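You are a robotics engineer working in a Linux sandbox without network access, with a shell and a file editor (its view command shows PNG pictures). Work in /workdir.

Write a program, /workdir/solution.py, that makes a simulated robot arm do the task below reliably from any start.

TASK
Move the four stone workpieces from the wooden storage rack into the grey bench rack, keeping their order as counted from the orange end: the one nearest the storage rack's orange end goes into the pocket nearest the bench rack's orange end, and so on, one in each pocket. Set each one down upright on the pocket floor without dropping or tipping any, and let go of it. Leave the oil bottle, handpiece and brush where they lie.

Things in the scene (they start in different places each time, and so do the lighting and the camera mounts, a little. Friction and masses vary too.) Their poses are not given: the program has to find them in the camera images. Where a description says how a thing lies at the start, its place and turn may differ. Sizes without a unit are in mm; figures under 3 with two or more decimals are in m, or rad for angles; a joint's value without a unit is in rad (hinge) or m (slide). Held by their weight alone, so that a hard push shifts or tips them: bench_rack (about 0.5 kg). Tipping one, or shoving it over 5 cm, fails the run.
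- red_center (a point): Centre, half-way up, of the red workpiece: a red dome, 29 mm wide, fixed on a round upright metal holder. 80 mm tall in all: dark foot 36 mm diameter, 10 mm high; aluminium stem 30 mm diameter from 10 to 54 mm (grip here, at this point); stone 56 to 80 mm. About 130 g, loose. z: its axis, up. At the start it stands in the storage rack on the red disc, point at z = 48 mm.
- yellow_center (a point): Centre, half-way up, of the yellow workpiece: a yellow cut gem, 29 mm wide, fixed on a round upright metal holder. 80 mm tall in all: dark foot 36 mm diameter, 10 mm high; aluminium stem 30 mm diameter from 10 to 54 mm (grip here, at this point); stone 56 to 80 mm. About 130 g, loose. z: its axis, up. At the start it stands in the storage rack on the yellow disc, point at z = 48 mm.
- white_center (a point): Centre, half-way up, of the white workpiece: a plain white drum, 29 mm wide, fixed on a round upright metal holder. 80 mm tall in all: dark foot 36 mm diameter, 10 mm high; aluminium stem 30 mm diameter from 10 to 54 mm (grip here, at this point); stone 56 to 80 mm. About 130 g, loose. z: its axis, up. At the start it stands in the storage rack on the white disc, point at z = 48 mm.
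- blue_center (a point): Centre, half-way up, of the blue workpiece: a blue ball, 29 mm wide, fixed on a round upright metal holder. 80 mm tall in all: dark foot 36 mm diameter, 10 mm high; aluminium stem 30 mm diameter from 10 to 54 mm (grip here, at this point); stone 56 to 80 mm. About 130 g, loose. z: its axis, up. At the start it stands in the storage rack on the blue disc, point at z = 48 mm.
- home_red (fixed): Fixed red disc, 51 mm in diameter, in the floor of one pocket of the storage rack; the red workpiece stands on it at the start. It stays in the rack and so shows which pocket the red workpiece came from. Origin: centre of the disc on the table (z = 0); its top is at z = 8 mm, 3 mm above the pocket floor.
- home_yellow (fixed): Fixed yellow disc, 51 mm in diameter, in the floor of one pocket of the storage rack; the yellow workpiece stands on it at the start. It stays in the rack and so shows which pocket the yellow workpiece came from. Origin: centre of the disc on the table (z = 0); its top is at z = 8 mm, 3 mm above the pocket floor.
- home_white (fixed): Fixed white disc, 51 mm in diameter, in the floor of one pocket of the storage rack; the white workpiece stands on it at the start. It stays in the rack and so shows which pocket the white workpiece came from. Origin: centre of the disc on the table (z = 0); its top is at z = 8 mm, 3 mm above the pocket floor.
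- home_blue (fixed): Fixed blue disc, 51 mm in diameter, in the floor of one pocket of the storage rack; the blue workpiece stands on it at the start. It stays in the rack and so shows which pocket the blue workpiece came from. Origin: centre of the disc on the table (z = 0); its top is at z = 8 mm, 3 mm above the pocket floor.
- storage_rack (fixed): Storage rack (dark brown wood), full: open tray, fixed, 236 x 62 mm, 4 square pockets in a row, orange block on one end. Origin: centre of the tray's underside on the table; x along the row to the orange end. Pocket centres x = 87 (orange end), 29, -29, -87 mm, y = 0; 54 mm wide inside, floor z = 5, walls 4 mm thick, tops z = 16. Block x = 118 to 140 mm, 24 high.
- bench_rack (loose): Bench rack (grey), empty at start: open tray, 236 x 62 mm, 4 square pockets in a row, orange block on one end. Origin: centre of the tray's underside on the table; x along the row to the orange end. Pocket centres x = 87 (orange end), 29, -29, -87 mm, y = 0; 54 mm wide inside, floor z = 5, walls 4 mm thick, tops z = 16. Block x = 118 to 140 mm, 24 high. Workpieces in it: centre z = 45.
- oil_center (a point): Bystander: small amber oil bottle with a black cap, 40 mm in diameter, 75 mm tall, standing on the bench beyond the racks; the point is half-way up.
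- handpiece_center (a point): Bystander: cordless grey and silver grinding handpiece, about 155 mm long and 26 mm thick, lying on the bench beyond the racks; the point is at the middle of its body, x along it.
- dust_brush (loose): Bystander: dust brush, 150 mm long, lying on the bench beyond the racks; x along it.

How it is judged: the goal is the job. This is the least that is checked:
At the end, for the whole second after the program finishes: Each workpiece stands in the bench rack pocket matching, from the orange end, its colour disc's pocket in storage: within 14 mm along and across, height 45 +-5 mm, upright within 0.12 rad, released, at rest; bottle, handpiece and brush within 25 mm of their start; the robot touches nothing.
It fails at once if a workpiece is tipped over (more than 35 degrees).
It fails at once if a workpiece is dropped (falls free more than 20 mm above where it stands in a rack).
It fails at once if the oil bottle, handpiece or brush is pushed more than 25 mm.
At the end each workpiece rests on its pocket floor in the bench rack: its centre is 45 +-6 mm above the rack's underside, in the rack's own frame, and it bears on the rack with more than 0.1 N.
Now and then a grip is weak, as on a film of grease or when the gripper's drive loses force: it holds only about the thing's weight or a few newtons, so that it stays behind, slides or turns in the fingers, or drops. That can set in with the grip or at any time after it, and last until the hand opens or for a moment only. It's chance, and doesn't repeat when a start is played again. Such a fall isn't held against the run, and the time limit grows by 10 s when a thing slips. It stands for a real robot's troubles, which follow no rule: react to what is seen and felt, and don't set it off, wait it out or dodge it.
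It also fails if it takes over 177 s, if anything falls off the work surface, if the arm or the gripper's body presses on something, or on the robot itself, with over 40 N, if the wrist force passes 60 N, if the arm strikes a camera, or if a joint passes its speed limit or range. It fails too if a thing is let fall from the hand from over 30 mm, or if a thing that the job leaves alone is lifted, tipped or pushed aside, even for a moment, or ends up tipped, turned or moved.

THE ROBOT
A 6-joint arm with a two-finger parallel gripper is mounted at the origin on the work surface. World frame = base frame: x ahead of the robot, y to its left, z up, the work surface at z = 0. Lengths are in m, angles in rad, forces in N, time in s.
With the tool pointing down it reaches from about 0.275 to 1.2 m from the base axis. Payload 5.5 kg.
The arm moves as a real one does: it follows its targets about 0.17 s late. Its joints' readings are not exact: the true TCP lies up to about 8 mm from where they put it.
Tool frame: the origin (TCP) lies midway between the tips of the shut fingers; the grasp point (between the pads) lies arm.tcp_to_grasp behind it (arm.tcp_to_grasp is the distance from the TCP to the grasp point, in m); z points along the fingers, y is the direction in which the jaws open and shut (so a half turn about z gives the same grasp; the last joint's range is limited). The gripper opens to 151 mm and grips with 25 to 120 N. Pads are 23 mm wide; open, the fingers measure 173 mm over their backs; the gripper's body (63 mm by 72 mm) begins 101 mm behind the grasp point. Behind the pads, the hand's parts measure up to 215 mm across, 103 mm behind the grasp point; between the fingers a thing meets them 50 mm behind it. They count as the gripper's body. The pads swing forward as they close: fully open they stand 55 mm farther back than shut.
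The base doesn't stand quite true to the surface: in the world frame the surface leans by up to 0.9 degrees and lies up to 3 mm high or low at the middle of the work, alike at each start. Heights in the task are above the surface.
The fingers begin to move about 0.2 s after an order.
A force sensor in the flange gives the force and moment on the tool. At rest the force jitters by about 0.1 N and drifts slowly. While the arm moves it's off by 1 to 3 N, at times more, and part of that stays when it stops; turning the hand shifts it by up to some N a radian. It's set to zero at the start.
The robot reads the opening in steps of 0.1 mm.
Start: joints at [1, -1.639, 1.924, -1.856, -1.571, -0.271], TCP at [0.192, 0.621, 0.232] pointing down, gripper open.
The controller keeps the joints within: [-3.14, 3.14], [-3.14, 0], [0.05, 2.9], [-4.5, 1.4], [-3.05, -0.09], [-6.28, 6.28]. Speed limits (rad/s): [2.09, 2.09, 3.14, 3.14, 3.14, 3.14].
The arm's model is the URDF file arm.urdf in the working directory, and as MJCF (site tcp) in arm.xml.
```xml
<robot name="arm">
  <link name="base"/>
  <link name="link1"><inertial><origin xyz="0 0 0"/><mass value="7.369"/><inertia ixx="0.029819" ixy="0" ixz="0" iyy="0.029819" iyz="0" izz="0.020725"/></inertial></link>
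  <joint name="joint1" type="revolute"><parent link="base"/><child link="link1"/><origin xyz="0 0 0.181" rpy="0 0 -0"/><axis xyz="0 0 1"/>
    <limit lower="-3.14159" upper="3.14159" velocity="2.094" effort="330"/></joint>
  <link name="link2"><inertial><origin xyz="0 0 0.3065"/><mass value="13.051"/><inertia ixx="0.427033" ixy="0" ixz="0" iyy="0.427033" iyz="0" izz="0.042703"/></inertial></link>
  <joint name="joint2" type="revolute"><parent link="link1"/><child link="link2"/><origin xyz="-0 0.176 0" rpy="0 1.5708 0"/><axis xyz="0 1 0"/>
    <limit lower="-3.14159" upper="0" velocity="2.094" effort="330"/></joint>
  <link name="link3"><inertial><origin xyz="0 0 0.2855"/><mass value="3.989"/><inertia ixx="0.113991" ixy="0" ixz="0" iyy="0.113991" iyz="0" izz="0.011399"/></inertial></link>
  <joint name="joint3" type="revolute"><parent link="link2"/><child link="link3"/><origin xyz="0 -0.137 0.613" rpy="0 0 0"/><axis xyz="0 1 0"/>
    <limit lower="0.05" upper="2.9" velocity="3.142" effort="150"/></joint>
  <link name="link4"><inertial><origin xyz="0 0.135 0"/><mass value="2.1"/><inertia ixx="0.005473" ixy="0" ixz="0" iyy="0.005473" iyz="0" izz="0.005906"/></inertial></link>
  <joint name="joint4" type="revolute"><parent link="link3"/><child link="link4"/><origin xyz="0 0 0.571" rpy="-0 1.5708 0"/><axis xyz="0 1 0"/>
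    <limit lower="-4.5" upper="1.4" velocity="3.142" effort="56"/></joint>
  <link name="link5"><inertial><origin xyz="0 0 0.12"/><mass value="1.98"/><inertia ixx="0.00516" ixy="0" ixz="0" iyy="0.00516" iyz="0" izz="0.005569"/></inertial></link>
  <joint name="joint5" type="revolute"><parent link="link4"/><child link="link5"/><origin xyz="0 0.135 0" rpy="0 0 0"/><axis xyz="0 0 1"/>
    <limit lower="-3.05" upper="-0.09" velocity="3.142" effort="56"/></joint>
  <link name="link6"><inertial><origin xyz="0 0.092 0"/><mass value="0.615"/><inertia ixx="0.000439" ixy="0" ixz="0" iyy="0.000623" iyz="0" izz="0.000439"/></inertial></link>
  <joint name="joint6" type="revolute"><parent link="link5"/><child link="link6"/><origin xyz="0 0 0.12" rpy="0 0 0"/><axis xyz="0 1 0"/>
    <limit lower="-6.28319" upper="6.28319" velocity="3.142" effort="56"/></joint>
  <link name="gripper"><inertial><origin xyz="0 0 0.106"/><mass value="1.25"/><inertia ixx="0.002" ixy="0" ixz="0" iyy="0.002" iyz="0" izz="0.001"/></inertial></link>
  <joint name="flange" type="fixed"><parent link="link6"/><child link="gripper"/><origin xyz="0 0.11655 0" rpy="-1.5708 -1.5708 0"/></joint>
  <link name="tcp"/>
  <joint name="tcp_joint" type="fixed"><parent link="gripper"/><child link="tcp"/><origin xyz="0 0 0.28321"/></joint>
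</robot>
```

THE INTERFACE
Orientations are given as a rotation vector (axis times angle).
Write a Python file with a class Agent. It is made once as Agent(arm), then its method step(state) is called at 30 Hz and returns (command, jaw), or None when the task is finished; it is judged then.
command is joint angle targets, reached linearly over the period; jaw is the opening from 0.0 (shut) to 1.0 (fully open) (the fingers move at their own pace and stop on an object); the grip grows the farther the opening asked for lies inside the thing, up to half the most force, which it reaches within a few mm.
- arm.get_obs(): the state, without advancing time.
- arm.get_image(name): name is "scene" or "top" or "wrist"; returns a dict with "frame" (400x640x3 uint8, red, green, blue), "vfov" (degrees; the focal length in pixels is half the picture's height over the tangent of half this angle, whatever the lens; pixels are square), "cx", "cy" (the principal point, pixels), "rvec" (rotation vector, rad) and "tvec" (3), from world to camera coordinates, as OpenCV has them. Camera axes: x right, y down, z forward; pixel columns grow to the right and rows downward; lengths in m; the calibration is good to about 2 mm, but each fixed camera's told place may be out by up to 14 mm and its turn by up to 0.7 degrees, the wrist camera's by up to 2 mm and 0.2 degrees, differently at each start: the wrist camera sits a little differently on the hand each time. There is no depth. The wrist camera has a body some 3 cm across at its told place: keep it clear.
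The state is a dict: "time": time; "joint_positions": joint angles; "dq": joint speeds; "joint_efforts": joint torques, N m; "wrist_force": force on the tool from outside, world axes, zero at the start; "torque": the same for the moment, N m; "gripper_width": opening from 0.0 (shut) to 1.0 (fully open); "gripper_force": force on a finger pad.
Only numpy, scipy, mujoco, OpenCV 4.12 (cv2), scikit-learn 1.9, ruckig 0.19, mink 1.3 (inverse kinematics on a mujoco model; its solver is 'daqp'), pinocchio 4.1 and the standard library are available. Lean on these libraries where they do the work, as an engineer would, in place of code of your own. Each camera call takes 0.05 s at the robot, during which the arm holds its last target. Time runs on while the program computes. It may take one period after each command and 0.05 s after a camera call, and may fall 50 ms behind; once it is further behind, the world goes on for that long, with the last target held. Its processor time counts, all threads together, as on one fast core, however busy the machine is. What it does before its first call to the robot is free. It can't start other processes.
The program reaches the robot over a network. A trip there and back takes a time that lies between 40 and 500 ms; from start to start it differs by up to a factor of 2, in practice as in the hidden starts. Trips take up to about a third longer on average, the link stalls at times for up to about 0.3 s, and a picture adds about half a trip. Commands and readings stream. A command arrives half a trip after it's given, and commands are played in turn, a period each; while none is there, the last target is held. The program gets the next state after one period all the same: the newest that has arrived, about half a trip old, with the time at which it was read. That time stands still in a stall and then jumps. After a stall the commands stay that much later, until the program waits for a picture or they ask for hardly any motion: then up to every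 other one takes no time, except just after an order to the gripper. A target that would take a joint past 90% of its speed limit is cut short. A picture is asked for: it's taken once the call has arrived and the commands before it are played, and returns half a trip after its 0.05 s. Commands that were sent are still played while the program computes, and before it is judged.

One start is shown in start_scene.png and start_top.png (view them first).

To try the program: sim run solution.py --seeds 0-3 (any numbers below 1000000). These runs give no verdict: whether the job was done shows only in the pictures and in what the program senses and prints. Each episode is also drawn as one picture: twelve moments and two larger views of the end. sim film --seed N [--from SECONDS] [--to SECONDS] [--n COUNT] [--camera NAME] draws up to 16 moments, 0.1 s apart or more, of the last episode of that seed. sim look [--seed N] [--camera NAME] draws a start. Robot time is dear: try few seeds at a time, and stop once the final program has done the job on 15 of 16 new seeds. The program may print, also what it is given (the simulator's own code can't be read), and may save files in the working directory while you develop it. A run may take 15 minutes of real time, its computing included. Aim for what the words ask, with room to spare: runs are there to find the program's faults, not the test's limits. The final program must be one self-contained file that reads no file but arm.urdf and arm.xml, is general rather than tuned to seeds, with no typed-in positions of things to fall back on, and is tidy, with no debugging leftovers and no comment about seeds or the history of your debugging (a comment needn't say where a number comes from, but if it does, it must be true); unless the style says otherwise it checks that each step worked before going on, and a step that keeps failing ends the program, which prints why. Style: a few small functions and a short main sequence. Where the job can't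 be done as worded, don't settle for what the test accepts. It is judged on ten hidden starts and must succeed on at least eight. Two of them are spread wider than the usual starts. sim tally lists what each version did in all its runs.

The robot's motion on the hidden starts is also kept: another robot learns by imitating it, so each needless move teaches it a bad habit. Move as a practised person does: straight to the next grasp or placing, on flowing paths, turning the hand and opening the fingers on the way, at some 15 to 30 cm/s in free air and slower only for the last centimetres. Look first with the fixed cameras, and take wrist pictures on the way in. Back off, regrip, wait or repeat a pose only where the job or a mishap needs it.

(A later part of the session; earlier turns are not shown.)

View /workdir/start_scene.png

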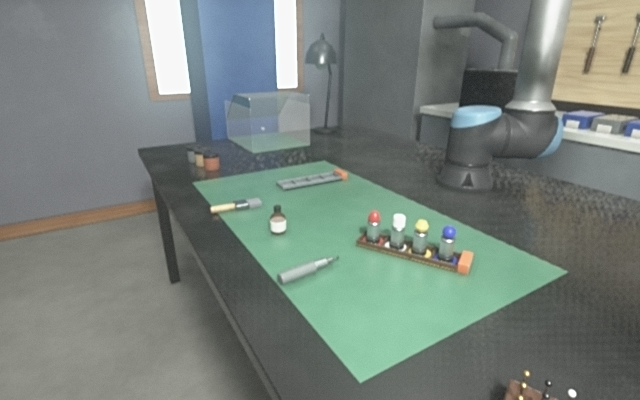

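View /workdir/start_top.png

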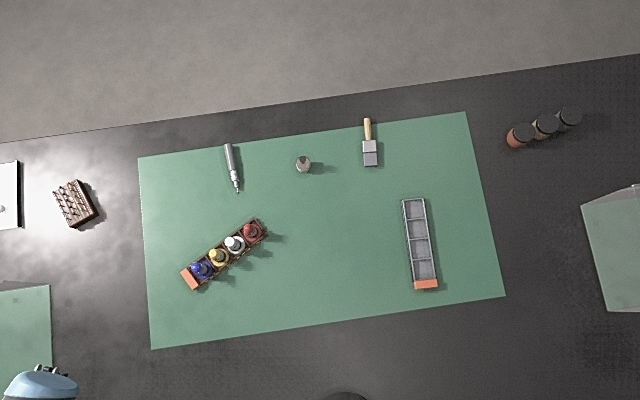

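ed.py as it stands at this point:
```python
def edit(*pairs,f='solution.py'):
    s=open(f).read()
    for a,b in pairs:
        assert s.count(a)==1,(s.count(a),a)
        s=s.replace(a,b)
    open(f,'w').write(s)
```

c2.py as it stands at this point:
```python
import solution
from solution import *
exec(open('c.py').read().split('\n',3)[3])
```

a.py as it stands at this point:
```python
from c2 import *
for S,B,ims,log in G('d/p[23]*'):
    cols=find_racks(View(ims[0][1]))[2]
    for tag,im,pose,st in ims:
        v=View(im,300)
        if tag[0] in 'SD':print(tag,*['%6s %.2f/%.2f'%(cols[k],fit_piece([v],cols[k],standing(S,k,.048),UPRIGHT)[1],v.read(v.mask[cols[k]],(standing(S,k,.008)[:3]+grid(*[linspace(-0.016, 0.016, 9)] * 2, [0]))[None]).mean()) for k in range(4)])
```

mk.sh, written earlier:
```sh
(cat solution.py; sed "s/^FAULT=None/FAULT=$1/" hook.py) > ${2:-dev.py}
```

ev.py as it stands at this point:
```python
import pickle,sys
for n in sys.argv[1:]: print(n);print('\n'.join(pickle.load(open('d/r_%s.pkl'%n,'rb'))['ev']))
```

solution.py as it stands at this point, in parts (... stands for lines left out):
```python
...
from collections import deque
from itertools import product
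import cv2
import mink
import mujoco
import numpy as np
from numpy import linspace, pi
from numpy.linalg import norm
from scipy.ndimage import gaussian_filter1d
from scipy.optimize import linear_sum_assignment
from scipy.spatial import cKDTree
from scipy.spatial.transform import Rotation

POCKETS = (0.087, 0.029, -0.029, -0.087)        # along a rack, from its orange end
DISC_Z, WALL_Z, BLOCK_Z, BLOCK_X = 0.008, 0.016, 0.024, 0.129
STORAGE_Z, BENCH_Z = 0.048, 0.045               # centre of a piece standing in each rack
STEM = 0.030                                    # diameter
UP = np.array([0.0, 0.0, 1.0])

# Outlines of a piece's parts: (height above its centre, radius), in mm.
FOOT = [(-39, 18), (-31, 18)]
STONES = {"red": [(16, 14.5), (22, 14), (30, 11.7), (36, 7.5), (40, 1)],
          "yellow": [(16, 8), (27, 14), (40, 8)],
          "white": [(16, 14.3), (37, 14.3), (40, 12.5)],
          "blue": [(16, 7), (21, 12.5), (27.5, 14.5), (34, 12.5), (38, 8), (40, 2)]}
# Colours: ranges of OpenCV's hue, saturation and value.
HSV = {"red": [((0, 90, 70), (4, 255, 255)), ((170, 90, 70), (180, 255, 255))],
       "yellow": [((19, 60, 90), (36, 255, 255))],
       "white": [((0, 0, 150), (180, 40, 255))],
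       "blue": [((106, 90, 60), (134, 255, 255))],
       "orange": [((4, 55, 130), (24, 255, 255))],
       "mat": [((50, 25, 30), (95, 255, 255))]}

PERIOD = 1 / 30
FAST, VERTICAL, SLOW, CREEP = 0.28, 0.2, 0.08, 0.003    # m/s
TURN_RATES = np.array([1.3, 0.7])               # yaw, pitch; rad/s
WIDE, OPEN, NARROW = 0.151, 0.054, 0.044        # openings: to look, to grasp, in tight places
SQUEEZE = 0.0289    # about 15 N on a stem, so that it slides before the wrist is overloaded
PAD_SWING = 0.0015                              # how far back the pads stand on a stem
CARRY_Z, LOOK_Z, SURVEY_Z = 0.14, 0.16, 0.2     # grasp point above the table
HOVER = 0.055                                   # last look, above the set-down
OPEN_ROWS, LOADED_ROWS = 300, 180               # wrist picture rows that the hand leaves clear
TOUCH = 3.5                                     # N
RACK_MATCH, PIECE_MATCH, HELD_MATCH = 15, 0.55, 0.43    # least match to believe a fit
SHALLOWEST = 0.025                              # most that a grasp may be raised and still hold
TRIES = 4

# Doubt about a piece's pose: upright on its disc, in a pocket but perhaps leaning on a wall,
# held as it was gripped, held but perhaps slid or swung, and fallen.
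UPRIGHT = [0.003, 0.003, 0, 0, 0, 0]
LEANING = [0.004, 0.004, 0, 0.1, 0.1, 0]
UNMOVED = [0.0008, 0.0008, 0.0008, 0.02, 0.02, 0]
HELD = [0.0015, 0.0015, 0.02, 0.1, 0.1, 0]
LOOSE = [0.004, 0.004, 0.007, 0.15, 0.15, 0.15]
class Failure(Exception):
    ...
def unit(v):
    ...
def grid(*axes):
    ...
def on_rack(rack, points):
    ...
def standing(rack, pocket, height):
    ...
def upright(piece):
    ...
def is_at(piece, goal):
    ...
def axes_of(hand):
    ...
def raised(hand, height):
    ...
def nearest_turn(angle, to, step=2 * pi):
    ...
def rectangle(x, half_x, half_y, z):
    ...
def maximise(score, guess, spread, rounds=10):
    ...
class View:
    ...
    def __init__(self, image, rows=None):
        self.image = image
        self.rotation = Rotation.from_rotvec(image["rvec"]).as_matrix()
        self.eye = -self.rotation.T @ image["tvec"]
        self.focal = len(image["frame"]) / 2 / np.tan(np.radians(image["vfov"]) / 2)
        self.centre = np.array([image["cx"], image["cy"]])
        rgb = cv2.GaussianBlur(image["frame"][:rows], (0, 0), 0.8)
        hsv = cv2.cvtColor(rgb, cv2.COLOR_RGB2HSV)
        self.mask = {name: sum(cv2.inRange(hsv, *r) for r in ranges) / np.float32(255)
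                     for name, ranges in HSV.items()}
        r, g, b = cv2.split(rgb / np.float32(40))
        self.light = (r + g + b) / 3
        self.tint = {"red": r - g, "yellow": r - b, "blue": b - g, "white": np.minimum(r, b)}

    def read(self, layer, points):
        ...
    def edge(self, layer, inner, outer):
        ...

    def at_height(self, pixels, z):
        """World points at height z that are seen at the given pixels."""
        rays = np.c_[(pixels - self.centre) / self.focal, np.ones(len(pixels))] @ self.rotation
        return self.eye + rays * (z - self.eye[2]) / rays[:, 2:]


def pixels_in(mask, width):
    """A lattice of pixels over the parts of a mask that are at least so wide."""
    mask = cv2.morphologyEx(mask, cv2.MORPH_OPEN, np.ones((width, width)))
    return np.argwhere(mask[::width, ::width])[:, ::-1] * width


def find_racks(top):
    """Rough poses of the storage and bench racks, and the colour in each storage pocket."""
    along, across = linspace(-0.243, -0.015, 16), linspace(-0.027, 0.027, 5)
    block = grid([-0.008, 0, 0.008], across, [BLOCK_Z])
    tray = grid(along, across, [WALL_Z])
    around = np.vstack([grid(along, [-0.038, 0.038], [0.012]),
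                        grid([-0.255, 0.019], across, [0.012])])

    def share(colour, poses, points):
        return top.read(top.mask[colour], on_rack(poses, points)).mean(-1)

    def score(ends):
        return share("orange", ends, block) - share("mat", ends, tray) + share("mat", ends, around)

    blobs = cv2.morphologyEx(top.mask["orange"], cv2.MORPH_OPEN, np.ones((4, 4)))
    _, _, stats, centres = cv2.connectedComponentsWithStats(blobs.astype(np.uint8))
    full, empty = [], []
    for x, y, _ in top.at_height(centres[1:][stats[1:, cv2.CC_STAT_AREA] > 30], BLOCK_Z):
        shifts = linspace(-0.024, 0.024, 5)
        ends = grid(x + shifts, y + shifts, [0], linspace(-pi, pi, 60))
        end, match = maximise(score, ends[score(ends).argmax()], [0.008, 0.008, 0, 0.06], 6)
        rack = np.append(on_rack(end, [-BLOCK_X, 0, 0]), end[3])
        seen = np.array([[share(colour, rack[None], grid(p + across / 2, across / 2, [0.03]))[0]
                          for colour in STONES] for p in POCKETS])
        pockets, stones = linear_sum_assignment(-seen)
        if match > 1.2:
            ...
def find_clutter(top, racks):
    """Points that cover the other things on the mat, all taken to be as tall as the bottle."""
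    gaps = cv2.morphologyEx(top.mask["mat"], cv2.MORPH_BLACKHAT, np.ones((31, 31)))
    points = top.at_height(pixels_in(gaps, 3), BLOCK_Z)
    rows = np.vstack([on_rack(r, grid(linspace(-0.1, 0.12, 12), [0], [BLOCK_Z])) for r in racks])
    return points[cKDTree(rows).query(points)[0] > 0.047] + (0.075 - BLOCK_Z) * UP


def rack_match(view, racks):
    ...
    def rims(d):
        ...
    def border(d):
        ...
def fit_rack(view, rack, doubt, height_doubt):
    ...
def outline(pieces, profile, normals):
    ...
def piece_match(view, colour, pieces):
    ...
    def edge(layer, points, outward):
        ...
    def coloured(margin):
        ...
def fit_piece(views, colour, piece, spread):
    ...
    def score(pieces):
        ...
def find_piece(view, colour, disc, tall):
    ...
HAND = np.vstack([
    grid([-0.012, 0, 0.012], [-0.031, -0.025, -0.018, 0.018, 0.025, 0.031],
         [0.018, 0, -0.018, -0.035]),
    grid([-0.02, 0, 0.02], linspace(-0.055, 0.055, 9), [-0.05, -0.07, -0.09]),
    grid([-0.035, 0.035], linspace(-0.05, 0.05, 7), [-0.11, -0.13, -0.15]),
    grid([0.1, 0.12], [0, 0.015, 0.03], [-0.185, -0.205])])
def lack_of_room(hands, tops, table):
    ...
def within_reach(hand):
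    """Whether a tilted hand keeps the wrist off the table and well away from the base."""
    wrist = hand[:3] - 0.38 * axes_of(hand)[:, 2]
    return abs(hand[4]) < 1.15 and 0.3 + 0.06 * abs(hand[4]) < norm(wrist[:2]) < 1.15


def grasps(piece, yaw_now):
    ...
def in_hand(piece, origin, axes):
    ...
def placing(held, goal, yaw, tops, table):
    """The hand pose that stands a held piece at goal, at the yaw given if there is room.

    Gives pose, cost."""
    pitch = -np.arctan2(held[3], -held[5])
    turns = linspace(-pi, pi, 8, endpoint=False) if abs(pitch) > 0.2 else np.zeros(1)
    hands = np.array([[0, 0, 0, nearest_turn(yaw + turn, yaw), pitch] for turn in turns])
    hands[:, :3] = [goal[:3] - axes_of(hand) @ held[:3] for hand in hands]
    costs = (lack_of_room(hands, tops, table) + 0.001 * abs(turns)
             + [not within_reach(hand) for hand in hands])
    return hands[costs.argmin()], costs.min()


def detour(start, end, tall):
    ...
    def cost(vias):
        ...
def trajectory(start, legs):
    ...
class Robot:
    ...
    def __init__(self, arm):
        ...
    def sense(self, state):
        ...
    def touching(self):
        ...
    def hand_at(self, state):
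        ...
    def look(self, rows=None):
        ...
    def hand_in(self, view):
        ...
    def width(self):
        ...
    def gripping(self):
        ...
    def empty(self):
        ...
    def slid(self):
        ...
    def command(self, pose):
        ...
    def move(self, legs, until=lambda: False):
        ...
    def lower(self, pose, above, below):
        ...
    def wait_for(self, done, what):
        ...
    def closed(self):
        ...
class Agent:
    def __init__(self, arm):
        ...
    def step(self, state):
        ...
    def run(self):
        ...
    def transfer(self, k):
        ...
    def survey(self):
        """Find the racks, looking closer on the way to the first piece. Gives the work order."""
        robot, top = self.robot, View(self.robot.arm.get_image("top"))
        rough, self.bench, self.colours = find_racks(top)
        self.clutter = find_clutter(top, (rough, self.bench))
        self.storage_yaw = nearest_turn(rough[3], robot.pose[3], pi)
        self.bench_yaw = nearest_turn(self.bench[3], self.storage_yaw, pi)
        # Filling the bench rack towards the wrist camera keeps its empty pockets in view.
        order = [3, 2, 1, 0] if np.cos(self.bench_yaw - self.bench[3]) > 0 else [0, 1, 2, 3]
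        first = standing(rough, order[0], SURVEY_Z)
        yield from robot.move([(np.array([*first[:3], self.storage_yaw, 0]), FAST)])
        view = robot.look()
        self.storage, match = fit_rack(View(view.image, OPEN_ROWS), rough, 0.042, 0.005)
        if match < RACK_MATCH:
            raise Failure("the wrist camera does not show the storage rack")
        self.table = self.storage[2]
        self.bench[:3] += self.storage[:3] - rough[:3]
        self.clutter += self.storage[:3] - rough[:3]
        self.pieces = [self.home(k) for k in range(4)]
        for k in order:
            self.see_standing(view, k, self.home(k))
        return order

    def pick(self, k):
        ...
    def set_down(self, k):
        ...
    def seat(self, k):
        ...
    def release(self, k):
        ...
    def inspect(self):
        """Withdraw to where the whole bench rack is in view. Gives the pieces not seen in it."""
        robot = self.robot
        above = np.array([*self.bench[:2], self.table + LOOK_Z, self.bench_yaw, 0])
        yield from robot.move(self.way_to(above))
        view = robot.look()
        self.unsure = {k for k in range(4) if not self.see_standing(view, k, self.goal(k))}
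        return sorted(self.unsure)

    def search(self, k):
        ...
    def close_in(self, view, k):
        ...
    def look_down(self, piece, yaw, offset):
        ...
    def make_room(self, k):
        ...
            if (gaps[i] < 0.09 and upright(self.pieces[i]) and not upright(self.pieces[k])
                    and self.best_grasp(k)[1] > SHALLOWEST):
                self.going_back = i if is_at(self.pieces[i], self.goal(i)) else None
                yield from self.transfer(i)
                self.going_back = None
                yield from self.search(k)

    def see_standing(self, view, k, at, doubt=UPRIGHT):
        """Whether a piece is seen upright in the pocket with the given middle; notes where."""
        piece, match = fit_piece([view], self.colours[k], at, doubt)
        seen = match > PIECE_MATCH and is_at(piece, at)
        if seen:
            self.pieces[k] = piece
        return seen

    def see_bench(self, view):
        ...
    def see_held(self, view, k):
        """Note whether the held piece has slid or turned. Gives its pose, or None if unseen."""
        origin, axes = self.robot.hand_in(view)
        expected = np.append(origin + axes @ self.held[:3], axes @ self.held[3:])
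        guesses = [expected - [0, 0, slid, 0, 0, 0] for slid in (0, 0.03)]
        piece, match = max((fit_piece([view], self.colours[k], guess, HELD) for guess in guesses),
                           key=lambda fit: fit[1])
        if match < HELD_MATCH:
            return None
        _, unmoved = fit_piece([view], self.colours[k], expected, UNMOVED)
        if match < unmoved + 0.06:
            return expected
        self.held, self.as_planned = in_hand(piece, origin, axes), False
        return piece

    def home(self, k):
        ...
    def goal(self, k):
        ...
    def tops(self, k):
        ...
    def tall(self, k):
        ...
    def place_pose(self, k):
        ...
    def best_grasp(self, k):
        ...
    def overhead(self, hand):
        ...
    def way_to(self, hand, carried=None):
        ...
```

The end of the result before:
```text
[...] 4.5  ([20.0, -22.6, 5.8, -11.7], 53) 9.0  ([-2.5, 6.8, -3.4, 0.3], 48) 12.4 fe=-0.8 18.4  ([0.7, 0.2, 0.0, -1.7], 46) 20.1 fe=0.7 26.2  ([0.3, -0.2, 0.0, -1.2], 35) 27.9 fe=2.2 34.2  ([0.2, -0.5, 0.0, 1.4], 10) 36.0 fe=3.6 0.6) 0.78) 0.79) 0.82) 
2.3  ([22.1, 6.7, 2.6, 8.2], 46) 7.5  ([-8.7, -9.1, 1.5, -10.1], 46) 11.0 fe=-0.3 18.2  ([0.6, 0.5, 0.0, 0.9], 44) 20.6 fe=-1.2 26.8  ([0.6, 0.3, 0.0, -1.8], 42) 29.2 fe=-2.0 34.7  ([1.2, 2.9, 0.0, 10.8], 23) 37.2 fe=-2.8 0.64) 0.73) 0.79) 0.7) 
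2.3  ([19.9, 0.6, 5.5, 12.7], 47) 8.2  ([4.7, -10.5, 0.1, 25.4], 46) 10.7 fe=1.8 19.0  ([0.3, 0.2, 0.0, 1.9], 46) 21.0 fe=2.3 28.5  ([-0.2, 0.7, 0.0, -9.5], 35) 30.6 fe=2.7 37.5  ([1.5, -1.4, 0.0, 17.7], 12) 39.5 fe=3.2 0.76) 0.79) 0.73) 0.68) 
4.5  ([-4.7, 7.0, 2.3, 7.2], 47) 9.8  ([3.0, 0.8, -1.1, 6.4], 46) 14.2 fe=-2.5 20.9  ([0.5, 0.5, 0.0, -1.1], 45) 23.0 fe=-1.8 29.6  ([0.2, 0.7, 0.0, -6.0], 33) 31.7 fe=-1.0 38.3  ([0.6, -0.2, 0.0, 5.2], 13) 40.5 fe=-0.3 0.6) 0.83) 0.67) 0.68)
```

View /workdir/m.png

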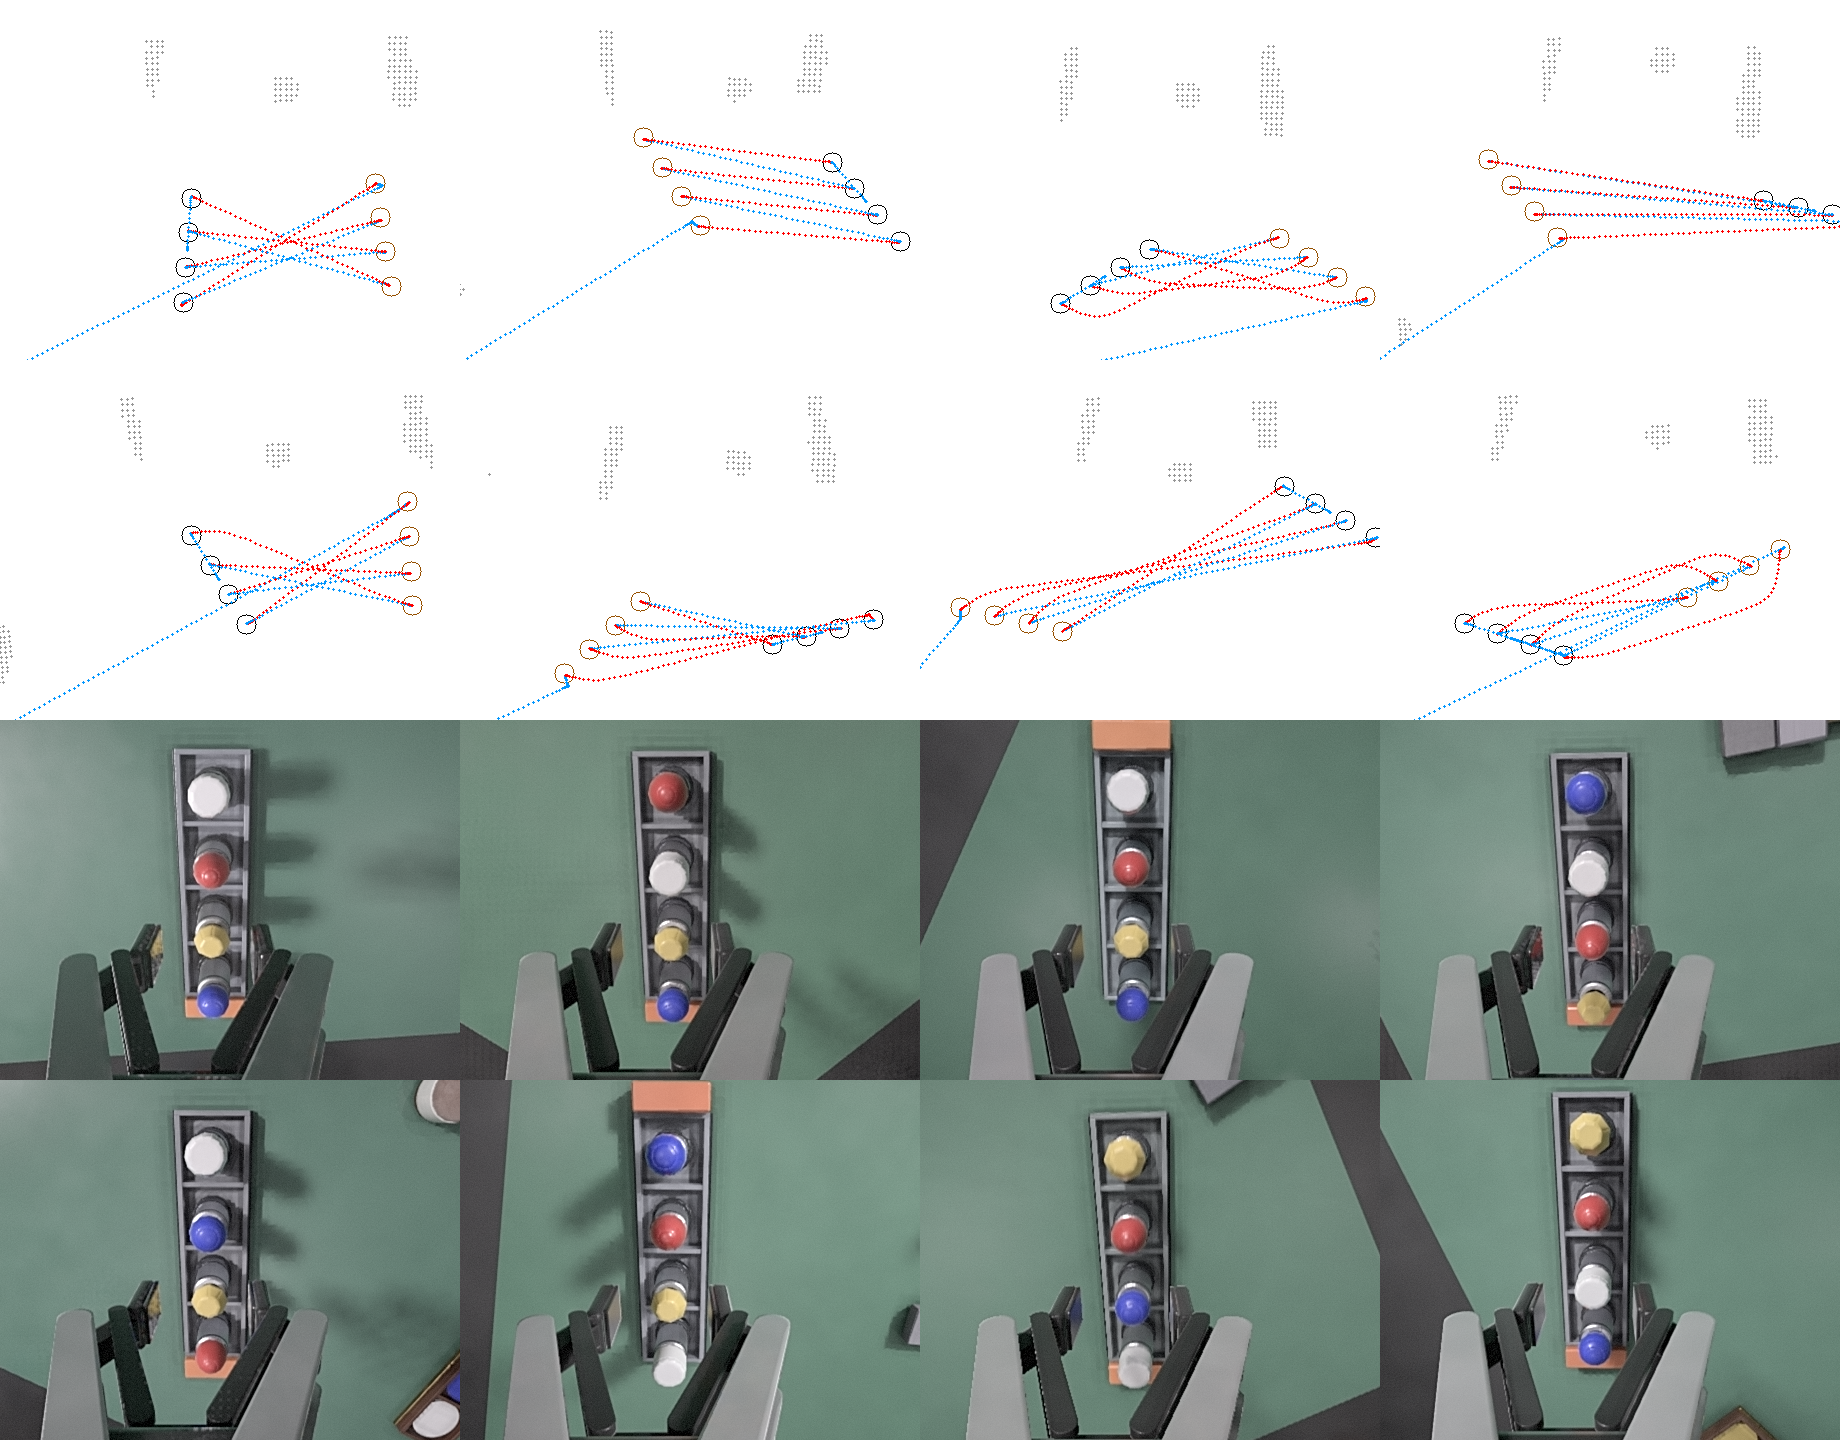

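```bash
cd /workdir; python - <<'E'
from ed import edit
edit(('RACK_MATCH, PIECE_MATCH, HELD_MATCH = 15, 0.55, 0.43    # least match to believe a fit','''RACK_MATCH, PIECE_MATCH = 15, 0.55              # least match to believe a fit
KNOWN_MATCH = 0.43                              # the same for a piece just felt or put there'''),
('match < HELD_MATCH','match < KNOWN_MATCH'),
('doubt=UPRIGHT','doubt=UPRIGHT, least=PIECE_MATCH'),('seen = match > PIECE_MATCH','seen = match > least'),
('{k for k in range(4) if not self.see_standing(view, k, self.goal(k))}','''{k for k in range(4)
                       if not self.see_standing(view, k, self.goal(k), least=KNOWN_MATCH)}'''))
E
cat > st.py <<'E'
from c2 import *
ims=[o['top'] for o in G('d/start*')]+[o['ims'][1] for o in G('d/r_*')[-11:]]
bad={}
for i,im in enumerate(ims):
    S,B,C=find_racks(View(im));v=View(im)
    def off(rk,sgn):
        yy,xx=np.mgrid[:400,:640];P=v.at_height(np.c_[xx.ravel(),yy.ravel()],0)
        d=P[:,:2]-rk[:2];m=((sgn*d@[np.cos(rk[3]+.5),np.sin(rk[3]+.5)]>.05)&(norm(d,axis=1)<.25)).reshape(400,640)&(v.mask['mat']>0)
        f=im['frame'].copy();f[m]=(75,73,75);return f
    g=lambda k:np.clip(im['frame']*np.array(k),0,255).astype('u1')
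    for name,f in dict(g55=g(.55),g70=g(.7),g120=g(1.2),g135=g(1.35),warm=g([1.1,1,.88]),cool=g([.9,1,1.1]),green=g([.95,1.05,.95]),wash=(im['frame']*.7+70).astype('u1'),oS=off(S,1),oS2=off(S,-1),oB=off(B,1),oB2=off(B,-1)).items():
        try:
            s,b,c=find_racks(View({**im,'frame':f}));e=max(norm((a-r)[:2])+.1*abs(nearest_turn(a[3]-r[3],0)) for a,r in((s,S),(b,B)))
            r=None if e<.014 and c==C else 'wrong%.0f'%(e*1e3)
        except Failure: r='none'
        bad.setdefault(name,[]);r and bad[name].append((i,r))
print(len(ims));[print(k,v) for k,v in bad.items()]
E
OMP_NUM_THREADS=1 python st.py; sh mk.sh "(2,(0.45,2.0),[20],5)" inject.py; sim run inject.py --seeds 30-33
```

```text
23
g55 [(0, 'none'), (1, 'none'), (4, 'none'), (5, 'none'), (6, 'none'), (7, 'none'), (8, 'none'), (10, 'none'), (11, 'none'), (12, 'none'), (13, 'none'), (15, 'none'), (16, 'none'), (17, 'none'), (19, 'none'), (20, 'none'), (21, 'none'), (22, 'none')]
g70 []
g120 [(3, 'none'), (7, 'none'), (10, 'none'), (13, 'none'), (18, 'none'), (22, 'wrong345')]
g135 [(0, 'none'), (2, 'none'), (3, 'none'), (4, 'none'), (7, 'none'), (9, 'none'), (10, 'none'), (11, 'none'), (13, 'none'), (14, 'none'), (16, 'wrong14'), (17, 'none'), (18, 'none'), (20, 'none'), (22, 'wrong344')]
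warm [(0, 'none'), (1, 'none'), (2, 'none'), (3, 'none'), (4, 'none'), (5, 'none'), (6, 'none'), (7, 'none'), (8, 'none'), (9, 'none'), (10, 'none'), (11, 'none'), (12, 'none'), (13, 'none'), (14, 'none'), (15, 'none'), (16, 'none'), (17, 'none'), (18, 'none'), (19, 'none'), (20, 'none'), (21, 'none'), (22, 'none')]
cool [(2, 'none'), (3, 'none'), (7, 'none'), (10, 'none'), (13, 'none'), (18, 'none'), (20, 'none'), (22, 'none')]
green [(1, 'none'), (2, 'none'), (3, 'none'), (4, 'none'), (5, 'wrong587'), (7, 'none'), (8, 'none'), (11, 'none'), (12, 'none'), (13, 'none'), (16, 'none'), (17, 'none'), (18, 'none'), (20, 'none'), (22, 'none')]
wash [(0, 'none'), (1, 'none'), (2, 'none'), (3, 'none'), (4, 'none'), (5, 'none'), (6, 'none'), (7, 'none'), (8, 'none'), (9, 'none'), (10, 'none'), (11, 'none'), (12, 'wrong10'), (13, 'none'), (14, 'none'), (15, 'none'), (16, 'none'), (17, 'none'), (18, 'none'), (19, 'none'), (20, 'none'), (22, 'none')]
oS []
oS2 [(1, 'wrong16'), (11, 'wrong16'), (13, 'wrong15'), (15, 'wrong15'), (18, 'wrong16')]
oB []
oB2 []
seed 30: ran (84.06 s, 2.49 s of it while the program computed)
  peaks (forces smoothed over 0.04 s; joint_speed as a share of its limit): {'wrist_N': 23.59, 'joint_speed': 0.39}
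  printed:
    inject red at 16.5 + 1.53 20
    The red workpiece is not in the hand; looking for it.
    38.2 set_down red True planned=False fe=0.2 pose=[645.2, -209.9, 46.7, 702.6, 17.9]
    inject yellow at 54.4 + 1.2 20
    The yellow workpiece is not in the hand; looking for it.
    79.3 set_down yellow True planned=False fe=2.6 pose=[741.5, -128.4, 53.5, 702.6, 615.2]
    All four workpieces stand in the bench rack.
    d/r_27122.pkl
seed 31: ran (74.15 s, 3.38 s of it while the program computed)
  peaks (forces smoothed over 0.04 s; joint_speed as a share of its limit): {'wrist_N': 16.44, 'joint_speed': 0.37}
  printed:
    inject red at 7.0 + 0.7 20
    The red workpiece is not in the hand; looking for it.
    22.5 set_down red False planned=False fe=None pose=[669.0, -82.2, 144.9, 1509.9, 269.2]
    The red workpiece is not in the hand; looking for it.
    40.1 set_down red True planned=False fe=None pose=[561.3, 69.1, 47.4, 1111.5, -1.1]
    inject blue at 65.5 + 1.77 20
    The blue workpiece is not in the hand; looking for it.
    Stopped: there is no room for the fingers by the blue piece.
    d/r_980042.pkl
seed 32: ran (27.42 s, 1.17 s of it while the program computed)
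  peaks (forces smoothed over 0.04 s; joint_speed as a share of its limit): {'wrist_N': 4.86, 'joint_speed': 0.46}
  printed:
    inject yellow at 5.9 + 1.13 20
    The yellow workpiece is not in the hand; looking for it.
    Stopped: the yellow workpiece has turned too far in the fingers.
    d/r_769316.pkl
seed 33: ran (89.26 s, 2.98 s of it while the program computed)
  peaks (forces smoothed over 0.04 s; joint_speed as a share of its limit): {'wrist_N': 26.99, 'joint_speed': 0.55}
  printed:
    inject white at 7.0 + 1.57 20
    The white workpiece is not in the hand; looking for it.
    32.0 set_down white True planned=False fe=None pose=[355.1, 202.7, 45.2, 237.6, 614.4]
    inject yellow at 61.0 + 0.47 20
    The yellow workpiece is not in the hand; looking for it.
    84.6 set_down yellow True planned=False fe=6.5 pose=[516.0, 248.3, 50.2, 237.6, 583.3]
    All four workpieces stand in the bench rack.
    d/r_354944.pkl
seed 30 drawn, picture: /workdir/pics/film_43_30.png
seed 31 drawn, picture: /workdir/pics/film_43_31.png
seed 32 drawn, picture: /workdir/pics/film_43_32.png
seed 33 drawn, picture: /workdir/pics/film_43_33.png
4 run
```

```bash
cd /workdir; python - <<'E'
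from ed import edit
edit(('"orange": [((4, 55, 130), (24, 255, 255))]','"orange": [((4, 50, 125), (24, 255, 255)), ((4, 25, 240), (30, 255, 255))]'),
('''def pixels_in''','''def balanced(image):
    """A picture of mostly grey surroundings, rid of its colour cast and brightened if dim."""
    pixels = image["frame"][::4, ::4].reshape(-1, 3) + 1.0
    cast = np.median(pixels / pixels.mean(1, keepdims=True), axis=0)
    gain = max(125 / np.percentile(pixels, 75), 1) * cast.max() / cast
    return {**image, "frame": np.clip(image["frame"] * gain, 0, 255).astype(np.uint8)}


def pixels_in'''),
('View(self.robot.arm.get_image("top"))','View(balanced(self.robot.arm.get_image("top")))'),
('''        return share("orange", ends, block) - share("mat", ends, tray) + share("mat", ends, around)
''','''        return (top.read(orange, on_rack(ends, block)).mean(-1)
                - share("mat", ends, tray) + share("mat", ends, around))
'''),
('''
    def share(colour''','''    orange = top.mask["orange"] * np.clip(0.6 + 0.3 * top.tint["red"], 0, 1)

    def share(colour'''),
('if match > 1.2:','if match > 1.1:'),
('((50, 25, 30), (95, 255, 255))','((45, 18, 30), (95, 255, 255))'))
edit(("find_racks(View({**im,'frame':f}))","find_racks(View(balanced({**im,'frame':f})))"),("dict(g55","dict(same=g(1),g55"),("[-11:]","[-19:]"),("e<.014","e<.018"),f='st.py')
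E
OMP_NUM_THREADS=1 python st.py | cut -c1-300; python ev.py 980042 | grep -v "'U'" | sed -n '2,12p;$p'; python ev.py 980042 | tail -7; python ev.py 769316 | tail -14;
```

```text
4.7 im2 fit_rack ([-14.8, -7.8, 4.1, 7.8], 56)
8.7 set_down red False planned=True fe=None pose=[612.7, -56.6, 144.1, 532.3, 0.0]
9.7 im4 fit_piece ('red', 'L', [1.5, -4.2, -0.0, 34.1, 144.5, -11.1], 0.06)
9.7 im4 find_piece ('red', [668.7, -83.0, 21.6, 63.7, 997.4, 33.6], 0.78)
11.5 im5 find_piece ('red', [669.3, -82.3, 23.3, 38.7, 999.2, 9.4], 0.85)
11.5 im5 fit_piece ('red', 'L', [0.1, 0.0, 0.3, 0.7, -0.0, 0.2], 0.85)
13.0 im6 find_piece ('red', [668.8, -82.3, 21.6, 76.7, 987.7, 136.5], 0.83)
13.0 im6 fit_piece ('red', 'L', [0.2, 0.1, 0.5, -16.2, 5.7, -38.4], 0.83)
22.5 set_down red False planned=False fe=None pose=[669.0, -82.2, 144.9, 1509.9, 269.2]
23.4 im7 fit_piece ('red', 'L', [-0.0, 3.8, -0.0, 40.1, -87.4, -4.6], 0.14)
23.4 im7 find_piece ('red', [674.0, -71.2, 39.5, -23.5, -13.8, 999.6], 0.82)
71.9 im21 fit_piece ('blue', 'L', [1.0, 0.4, 2.2, -3.8, 11.8, 58.1], 0.84)
69.1 im19 fit_piece ('blue', 'U', [0.0, 0.0, 0.0, 0.0, 0.0, -0.0], 0.1)
69.1 im19 fit_piece ('blue', 'L', [2.3, 0.7, 0.0, 203.7, -312.5, -72.2], 0.24)
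69.1 im19 find_piece ('blue', [746.8, 142.8, 31.4, 976.0, -24.8, 216.2], 0.81)
70.5 im20 find_piece ('blue', [747.9, 142.8, 29.1, 988.0, -23.2, 152.9], 0.84)
70.5 im20 fit_piece ('blue', 'L', [0.0, -0.5, -2.5, 2.8, -4.4, -19.8], 0.86)
71.9 im21 find_piece ('blue', [746.7, 141.2, 22.9, 997.9, -47.9, 44.6], 0.83)
71.9 im21 fit_piece ('blue', 'L', [1.0, 0.4, 2.2, -3.8, 11.8, 58.1], 0.84)
3.6 im2 fit_piece ('white', 'U', [0.1, -2.6, 0.0, 0.0, 0.0, -0.0], 0.2)
5.3 im3 fit_piece ('yellow', 'U', [-1.0, 1.5, 0.0, 0.0, 0.0, -0.0], 0.9)
7.7 set_down yellow False planned=True fe=None pose=[500.7, 90.4, 106.3, 1076.0, 0.0]
8.6 im4 fit_piece ('yellow', 'U', [-6.9, 17.2, 0.0, 0.0, 0.0, -0.0], 0.22)
8.6 im4 fit_piece ('yellow', 'L', [1.8, 3.7, 0.0, 169.5, -219.4, -39.2], 0.24)
8.6 im4 find_piece ('yellow', [409.8, 136.0, 18.6, -855.3, 516.8, 37.7], 0.66)
10.6 im5 find_piece ('yellow', [408.0, 138.2, 22.2, -858.3, 507.4, 77.0], 0.82)
10.6 im5 fit_piece ('yellow', 'L', [-0.0, -0.1, -0.6, 1.0, 0.4, 8.0], 0.83)
12.2 im6 find_piece ('yellow', [409.9, 136.7, 21.2, -858.6, 508.2, 67.9], 0.76)
12.2 im6 fit_piece ('yellow', 'L', [-1.8, 0.3, -4.8, 4.3, 2.4, 29.7], 0.78)
25.4 im7 fit_rack ([-3.4, -3.3, -6.7, 6.5], 40)
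25.4 im7 fit_piece ('yellow', 'H', [-0.3, -0.4, -1.5, 90.2, 163.0, -18.1], 0.79)
25.4 im7 fit_piece ('yellow', 'H', [-0.1, -0.0, 28.1, 95.9, 172.8, -20.3], 0.79)
25.4 im7 fit_piece ('yellow', 'M', [-0.0, -0.3, 0.2, 35.0, 51.4, -2.1], 0.69)
Traceback (most recent call last):
  File "/workdir/st.py", line 5, in <module>
    S,B,C=find_racks(View(im));v=View(im)
          ~~~~~~~~~~^^^^^^^^^^
  File "/workdir/solution.py", line 221, in find_racks
    raise Failure("the top camera does not show both racks")
solution.Failure: the top camera does not show both racks
```

```bash
cd /workdir; sed -i 's/find_racks(View(im));v=View(im)/find_racks(View(balanced(im)));v=View(balanced(im))/' st.py; cat > a.py <<'E'
from c2 import *
ims=[o['top'] for o in G('d/start*')]+[o['ims'][1] for o in G('d/r_*')[-19:]]
T=[]
for im in ims:
    p=im['frame'][::4,::4].reshape(-1,3)+1.;r=[]
    for x in(im,balanced(im)):
        try: find_racks(View(x));r.append(1)
        except Failure: r.append(0)
    print(np.median(p/p.mean(1,keepdims=True),axis=0),np.percentile(p,75),r)
    if 0 in r and len(T)<3: v=View(im);T+=[im['frame'],(np.dstack([v.mask['orange'],v.mask['mat'],v.mask['white']])*255).astype('u1')]
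for n,I in(('980042',(6,21)),('769316',(6,7))):
    o=pickle.load(open('d/r_%s.pkl'%n,'rb'));T+=[o['ims'][i]['frame'] for i in I]
sheet(T,2)
E
python a.py
```

View /workdir/m.png

```text
[ 1.013  0.996  0.989] 150.0 [0, 0]
[ 1.016  0.992  0.989] 143.0 [1, 1]
[ 1.013  0.998  0.984] 149.0 [0, 0]
[ 1.018  0.993  0.983] 166.0 [0, 0]
[ 1.020  1.000  0.981] 159.0 [0, 0]
[ 0.996  0.997  0.992] 148.0 [1, 1]
[ 1.009  0.998  0.991] 140.0 [1, 1]
[ 1.016  0.988  0.996] 165.0 [0, 0]
[ 1.018  0.995  0.989] 143.0 [1, 1]
[ 1.026  1.002  0.980] 157.0 [0, 0]
[ 0.999  1.012  0.984] 136.0 [0, 0]
[ 1.020  1.000  0.981] 165.0 [1, 1]
[ 1.005  0.996  0.992] 138.0 [1, 1]
[ 1.016  1.008  0.990] 166.0 [1, 1]
[ 1.021  1.000  0.981] 165.0 [1, 1]
[ 1.018  0.995  0.989] 143.0 [1, 1]
[ 1.005  0.996  0.992] 138.0 [1, 1]
[ 1.015  0.993  0.990] 132.0 [0, 0]
[ 1.026  1.002  0.980] 157.0 [0, 0]
[ 1.015  0.994  0.996] 149.0 [1, 1]
[ 1.002  0.996  0.988] 140.0 [1, 1]
[ 1.014  1.000  0.991] 157.0 [1, 1]
[ 1.019  0.992  0.988] 160.0 [0, 0]
[ 1.021  0.990  0.990] 145.0 [1, 1]
[ 1.000  1.004  0.992] 151.0 [0, 0]
[ 1.015  0.992  0.990] 141.0 [1, 1]
[ 1.012  0.994  0.991] 156.0 [0, 0]
[ 1.020  1.002  0.984] 148.0 [0, 0]
[ 1.021  0.992  0.988] 152.0 [1, 1]
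[ 1.022  0.994  0.987] 152.0 [1, 1]
[ 1.013  1.005  0.990] 166.0 [0, 0]
```

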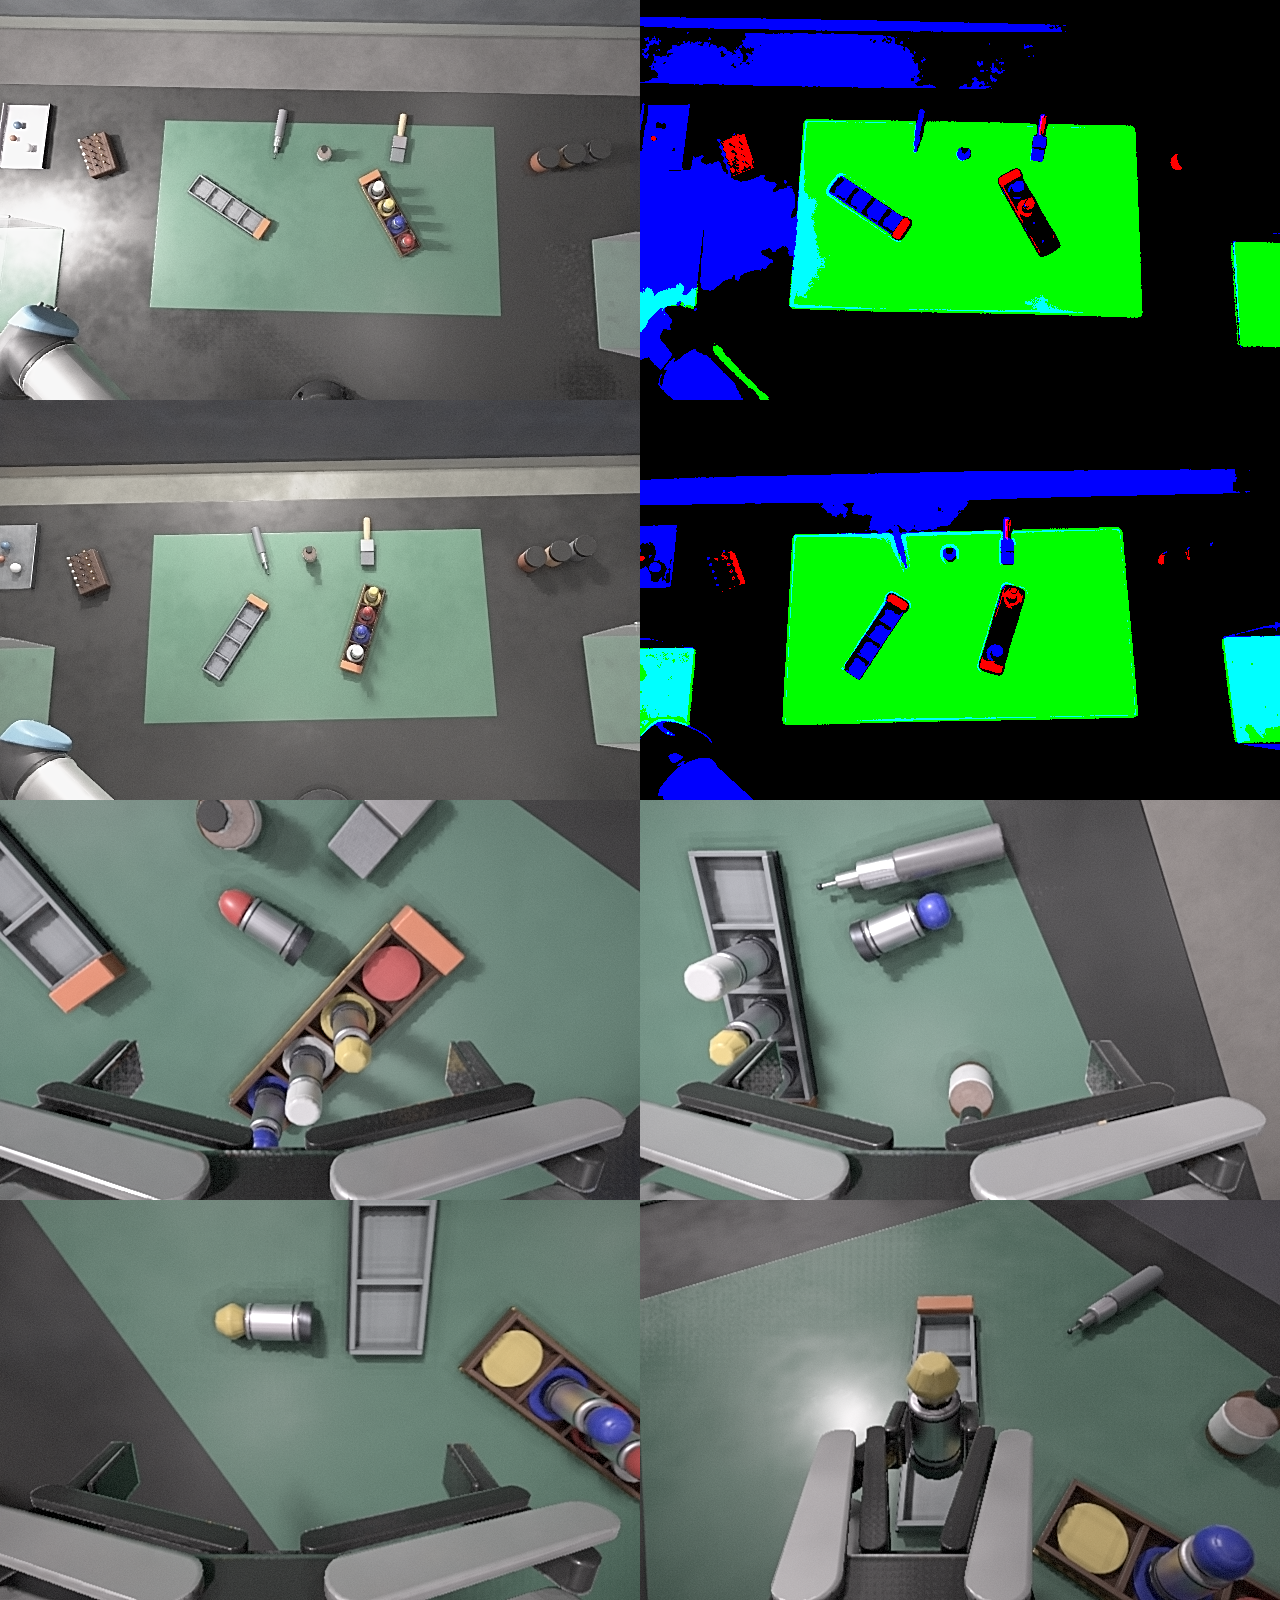

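```bash
cd /workdir; python - <<'E'
from ed import edit
s=open('solution.py').read()
def between(a,b): return s[s.index(a):s.index(b)]
edit(('sum(cv2.inRange(hsv, *r) for r in ranges) / np.float32(255)','np.float32(np.any([cv2.inRange(hsv, *r) for r in ranges], 0))'),
('"""Points that cover the other things on the mat, all taken to be as tall as the bottle."""','"""Top points of the other things on the mat: long ones lie low, a short one may be the bottle."""'.replace('a short one may be the bottle','short ones stand tall')),
('''    return points[cKDTree(rows).query(points)[0] > 0.047] + (0.075 - BLOCK_Z) * UP
''','''    points = points[cKDTree(rows).query(points)[0] > 0.047]
    things = DBSCAN(eps=0.013, min_samples=1).fit_predict(points) if len(points) else []
    for thing in set(things):
        long = norm(np.ptp(points[things == thing], axis=0)) > 0.09
        points[things == thing, 2] = 0.028 if long else 0.075
    return points
'''),
('import Rotation\n','import Rotation\nfrom sklearn.cluster import DBSCAN\n'),
('abs(hand[4]) < 1.15 and','abs(hand[4]) <= MAX_PITCH and'),
('''SHALLOWEST =''','''MAX_PITCH = 1.15
SHALLOWEST ='''),
('''    turns = linspace(-pi, pi, 8''','''    if abs(pitch) < MAX_PITCH + 0.2:        # a piece that leans so little settles on its foot
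        pitch = np.clip(pitch, -MAX_PITCH, MAX_PITCH)
    turns = linspace(-pi, pi, 8'''))
E
OMP_NUM_THREADS=1 python st.py | cut -c1-300; sh mk.sh "(2,(0.45,2.0),[20],5)" inject.py; sim run inject.py --seeds 31-32;  sh mk.sh "(3,(0.3,3.2),[2,3,3],2)" inject.py; sim run inject.py --seeds 13
```

```text
31
same []
g55 [(22, 'none')]
g70 [(22, 'none')]
g120 [(22, 'none')]
g135 [(3, 'none'), (7, 'none'), (17, 'none'), (22, 'none'), (26, 'wrong341'), (27, 'none'), (30, 'none')]
warm []
cool []
green []
wash [(0, 'none'), (1, 'none'), (2, 'none'), (3, 'none'), (4, 'none'), (5, 'none'), (6, 'none'), (7, 'none'), (8, 'none'), (9, 'none'), (10, 'none'), (11, 'none'), (12, 'wrong3'), (13, 'none'), (14, 'none'), (15, 'none'), (16, 'wrong3'), (17, 'wrong11'), (18, 'none'), (19, 'none'), (20, 'none'), (21
oS []
oS2 []
oB []
oB2 []
seed 31: ran (74.28 s, 3.38 s of it while the program computed)
  peaks (forces smoothed over 0.04 s; joint_speed as a share of its limit): {'wrist_N': 14.81, 'joint_speed': 0.37}
  printed:
    inject red at 7.0 + 0.7 20
    The red workpiece is not in the hand; looking for it.
    22.5 set_down red False planned=False fe=None pose=[670.9, -80.9, 145.0, 1513.3, 269.6]
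    The red workpiece is not in the hand; looking for it.
    40.3 set_down red True planned=False fe=None pose=[561.2, 69.1, 47.2, 1102.5, 1.1]
    inject blue at 65.6 + 1.77 20
    The blue workpiece is not in the hand; looking for it.
    Stopped: there is no room for the fingers by the blue piece.
    d/r_904354.pkl
seed 32: ran (12.56 s, 1.24 s of it while the program computed)
  peaks (forces smoothed over 0.04 s; joint_speed as a share of its limit): {'wrist_N': 1.69, 'joint_speed': 0.28}
  printed:
    The yellow workpiece is not in the hand; looking for it.
    Stopped: there is no room for the fingers by the yellow piece.
    d/r_889338.pkl
seed 31 drawn, picture: /workdir/pics/film_45_31.png
seed 32 drawn, picture: /workdir/pics/film_45_32.png
2 run
seed 13: ran (47.57 s, 0.44 s of it while the program computed)
  peaks (forces smoothed over 0.04 s; joint_speed as a share of its limit): {'wrist_N': 17.82, 'joint_speed': 0.31}
  printed:
    inject red at 5.7 + 0.77 3
    13.4 set_down red True planned=False fe=None pose=[606.7, 266.7, 75.9, 3160.2, 5.2]
    inject yellow at 17.2 + 1.67 3
    23.3 set_down yellow True planned=False fe=None pose=[549.6, 265.5, 72.2, 3160.2, -20.5]
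    inject white at 27.4 + 0.83 3
    33.8 set_down white True planned=False fe=None pose=[492.7, 264.6, 74.6, 3160.2, -17.7]
    All four workpieces stand in the bench rack.
    d/r_929268.pkl
seed 13 drawn, picture: /workdir/pics/film_46_13.png
1 run
```

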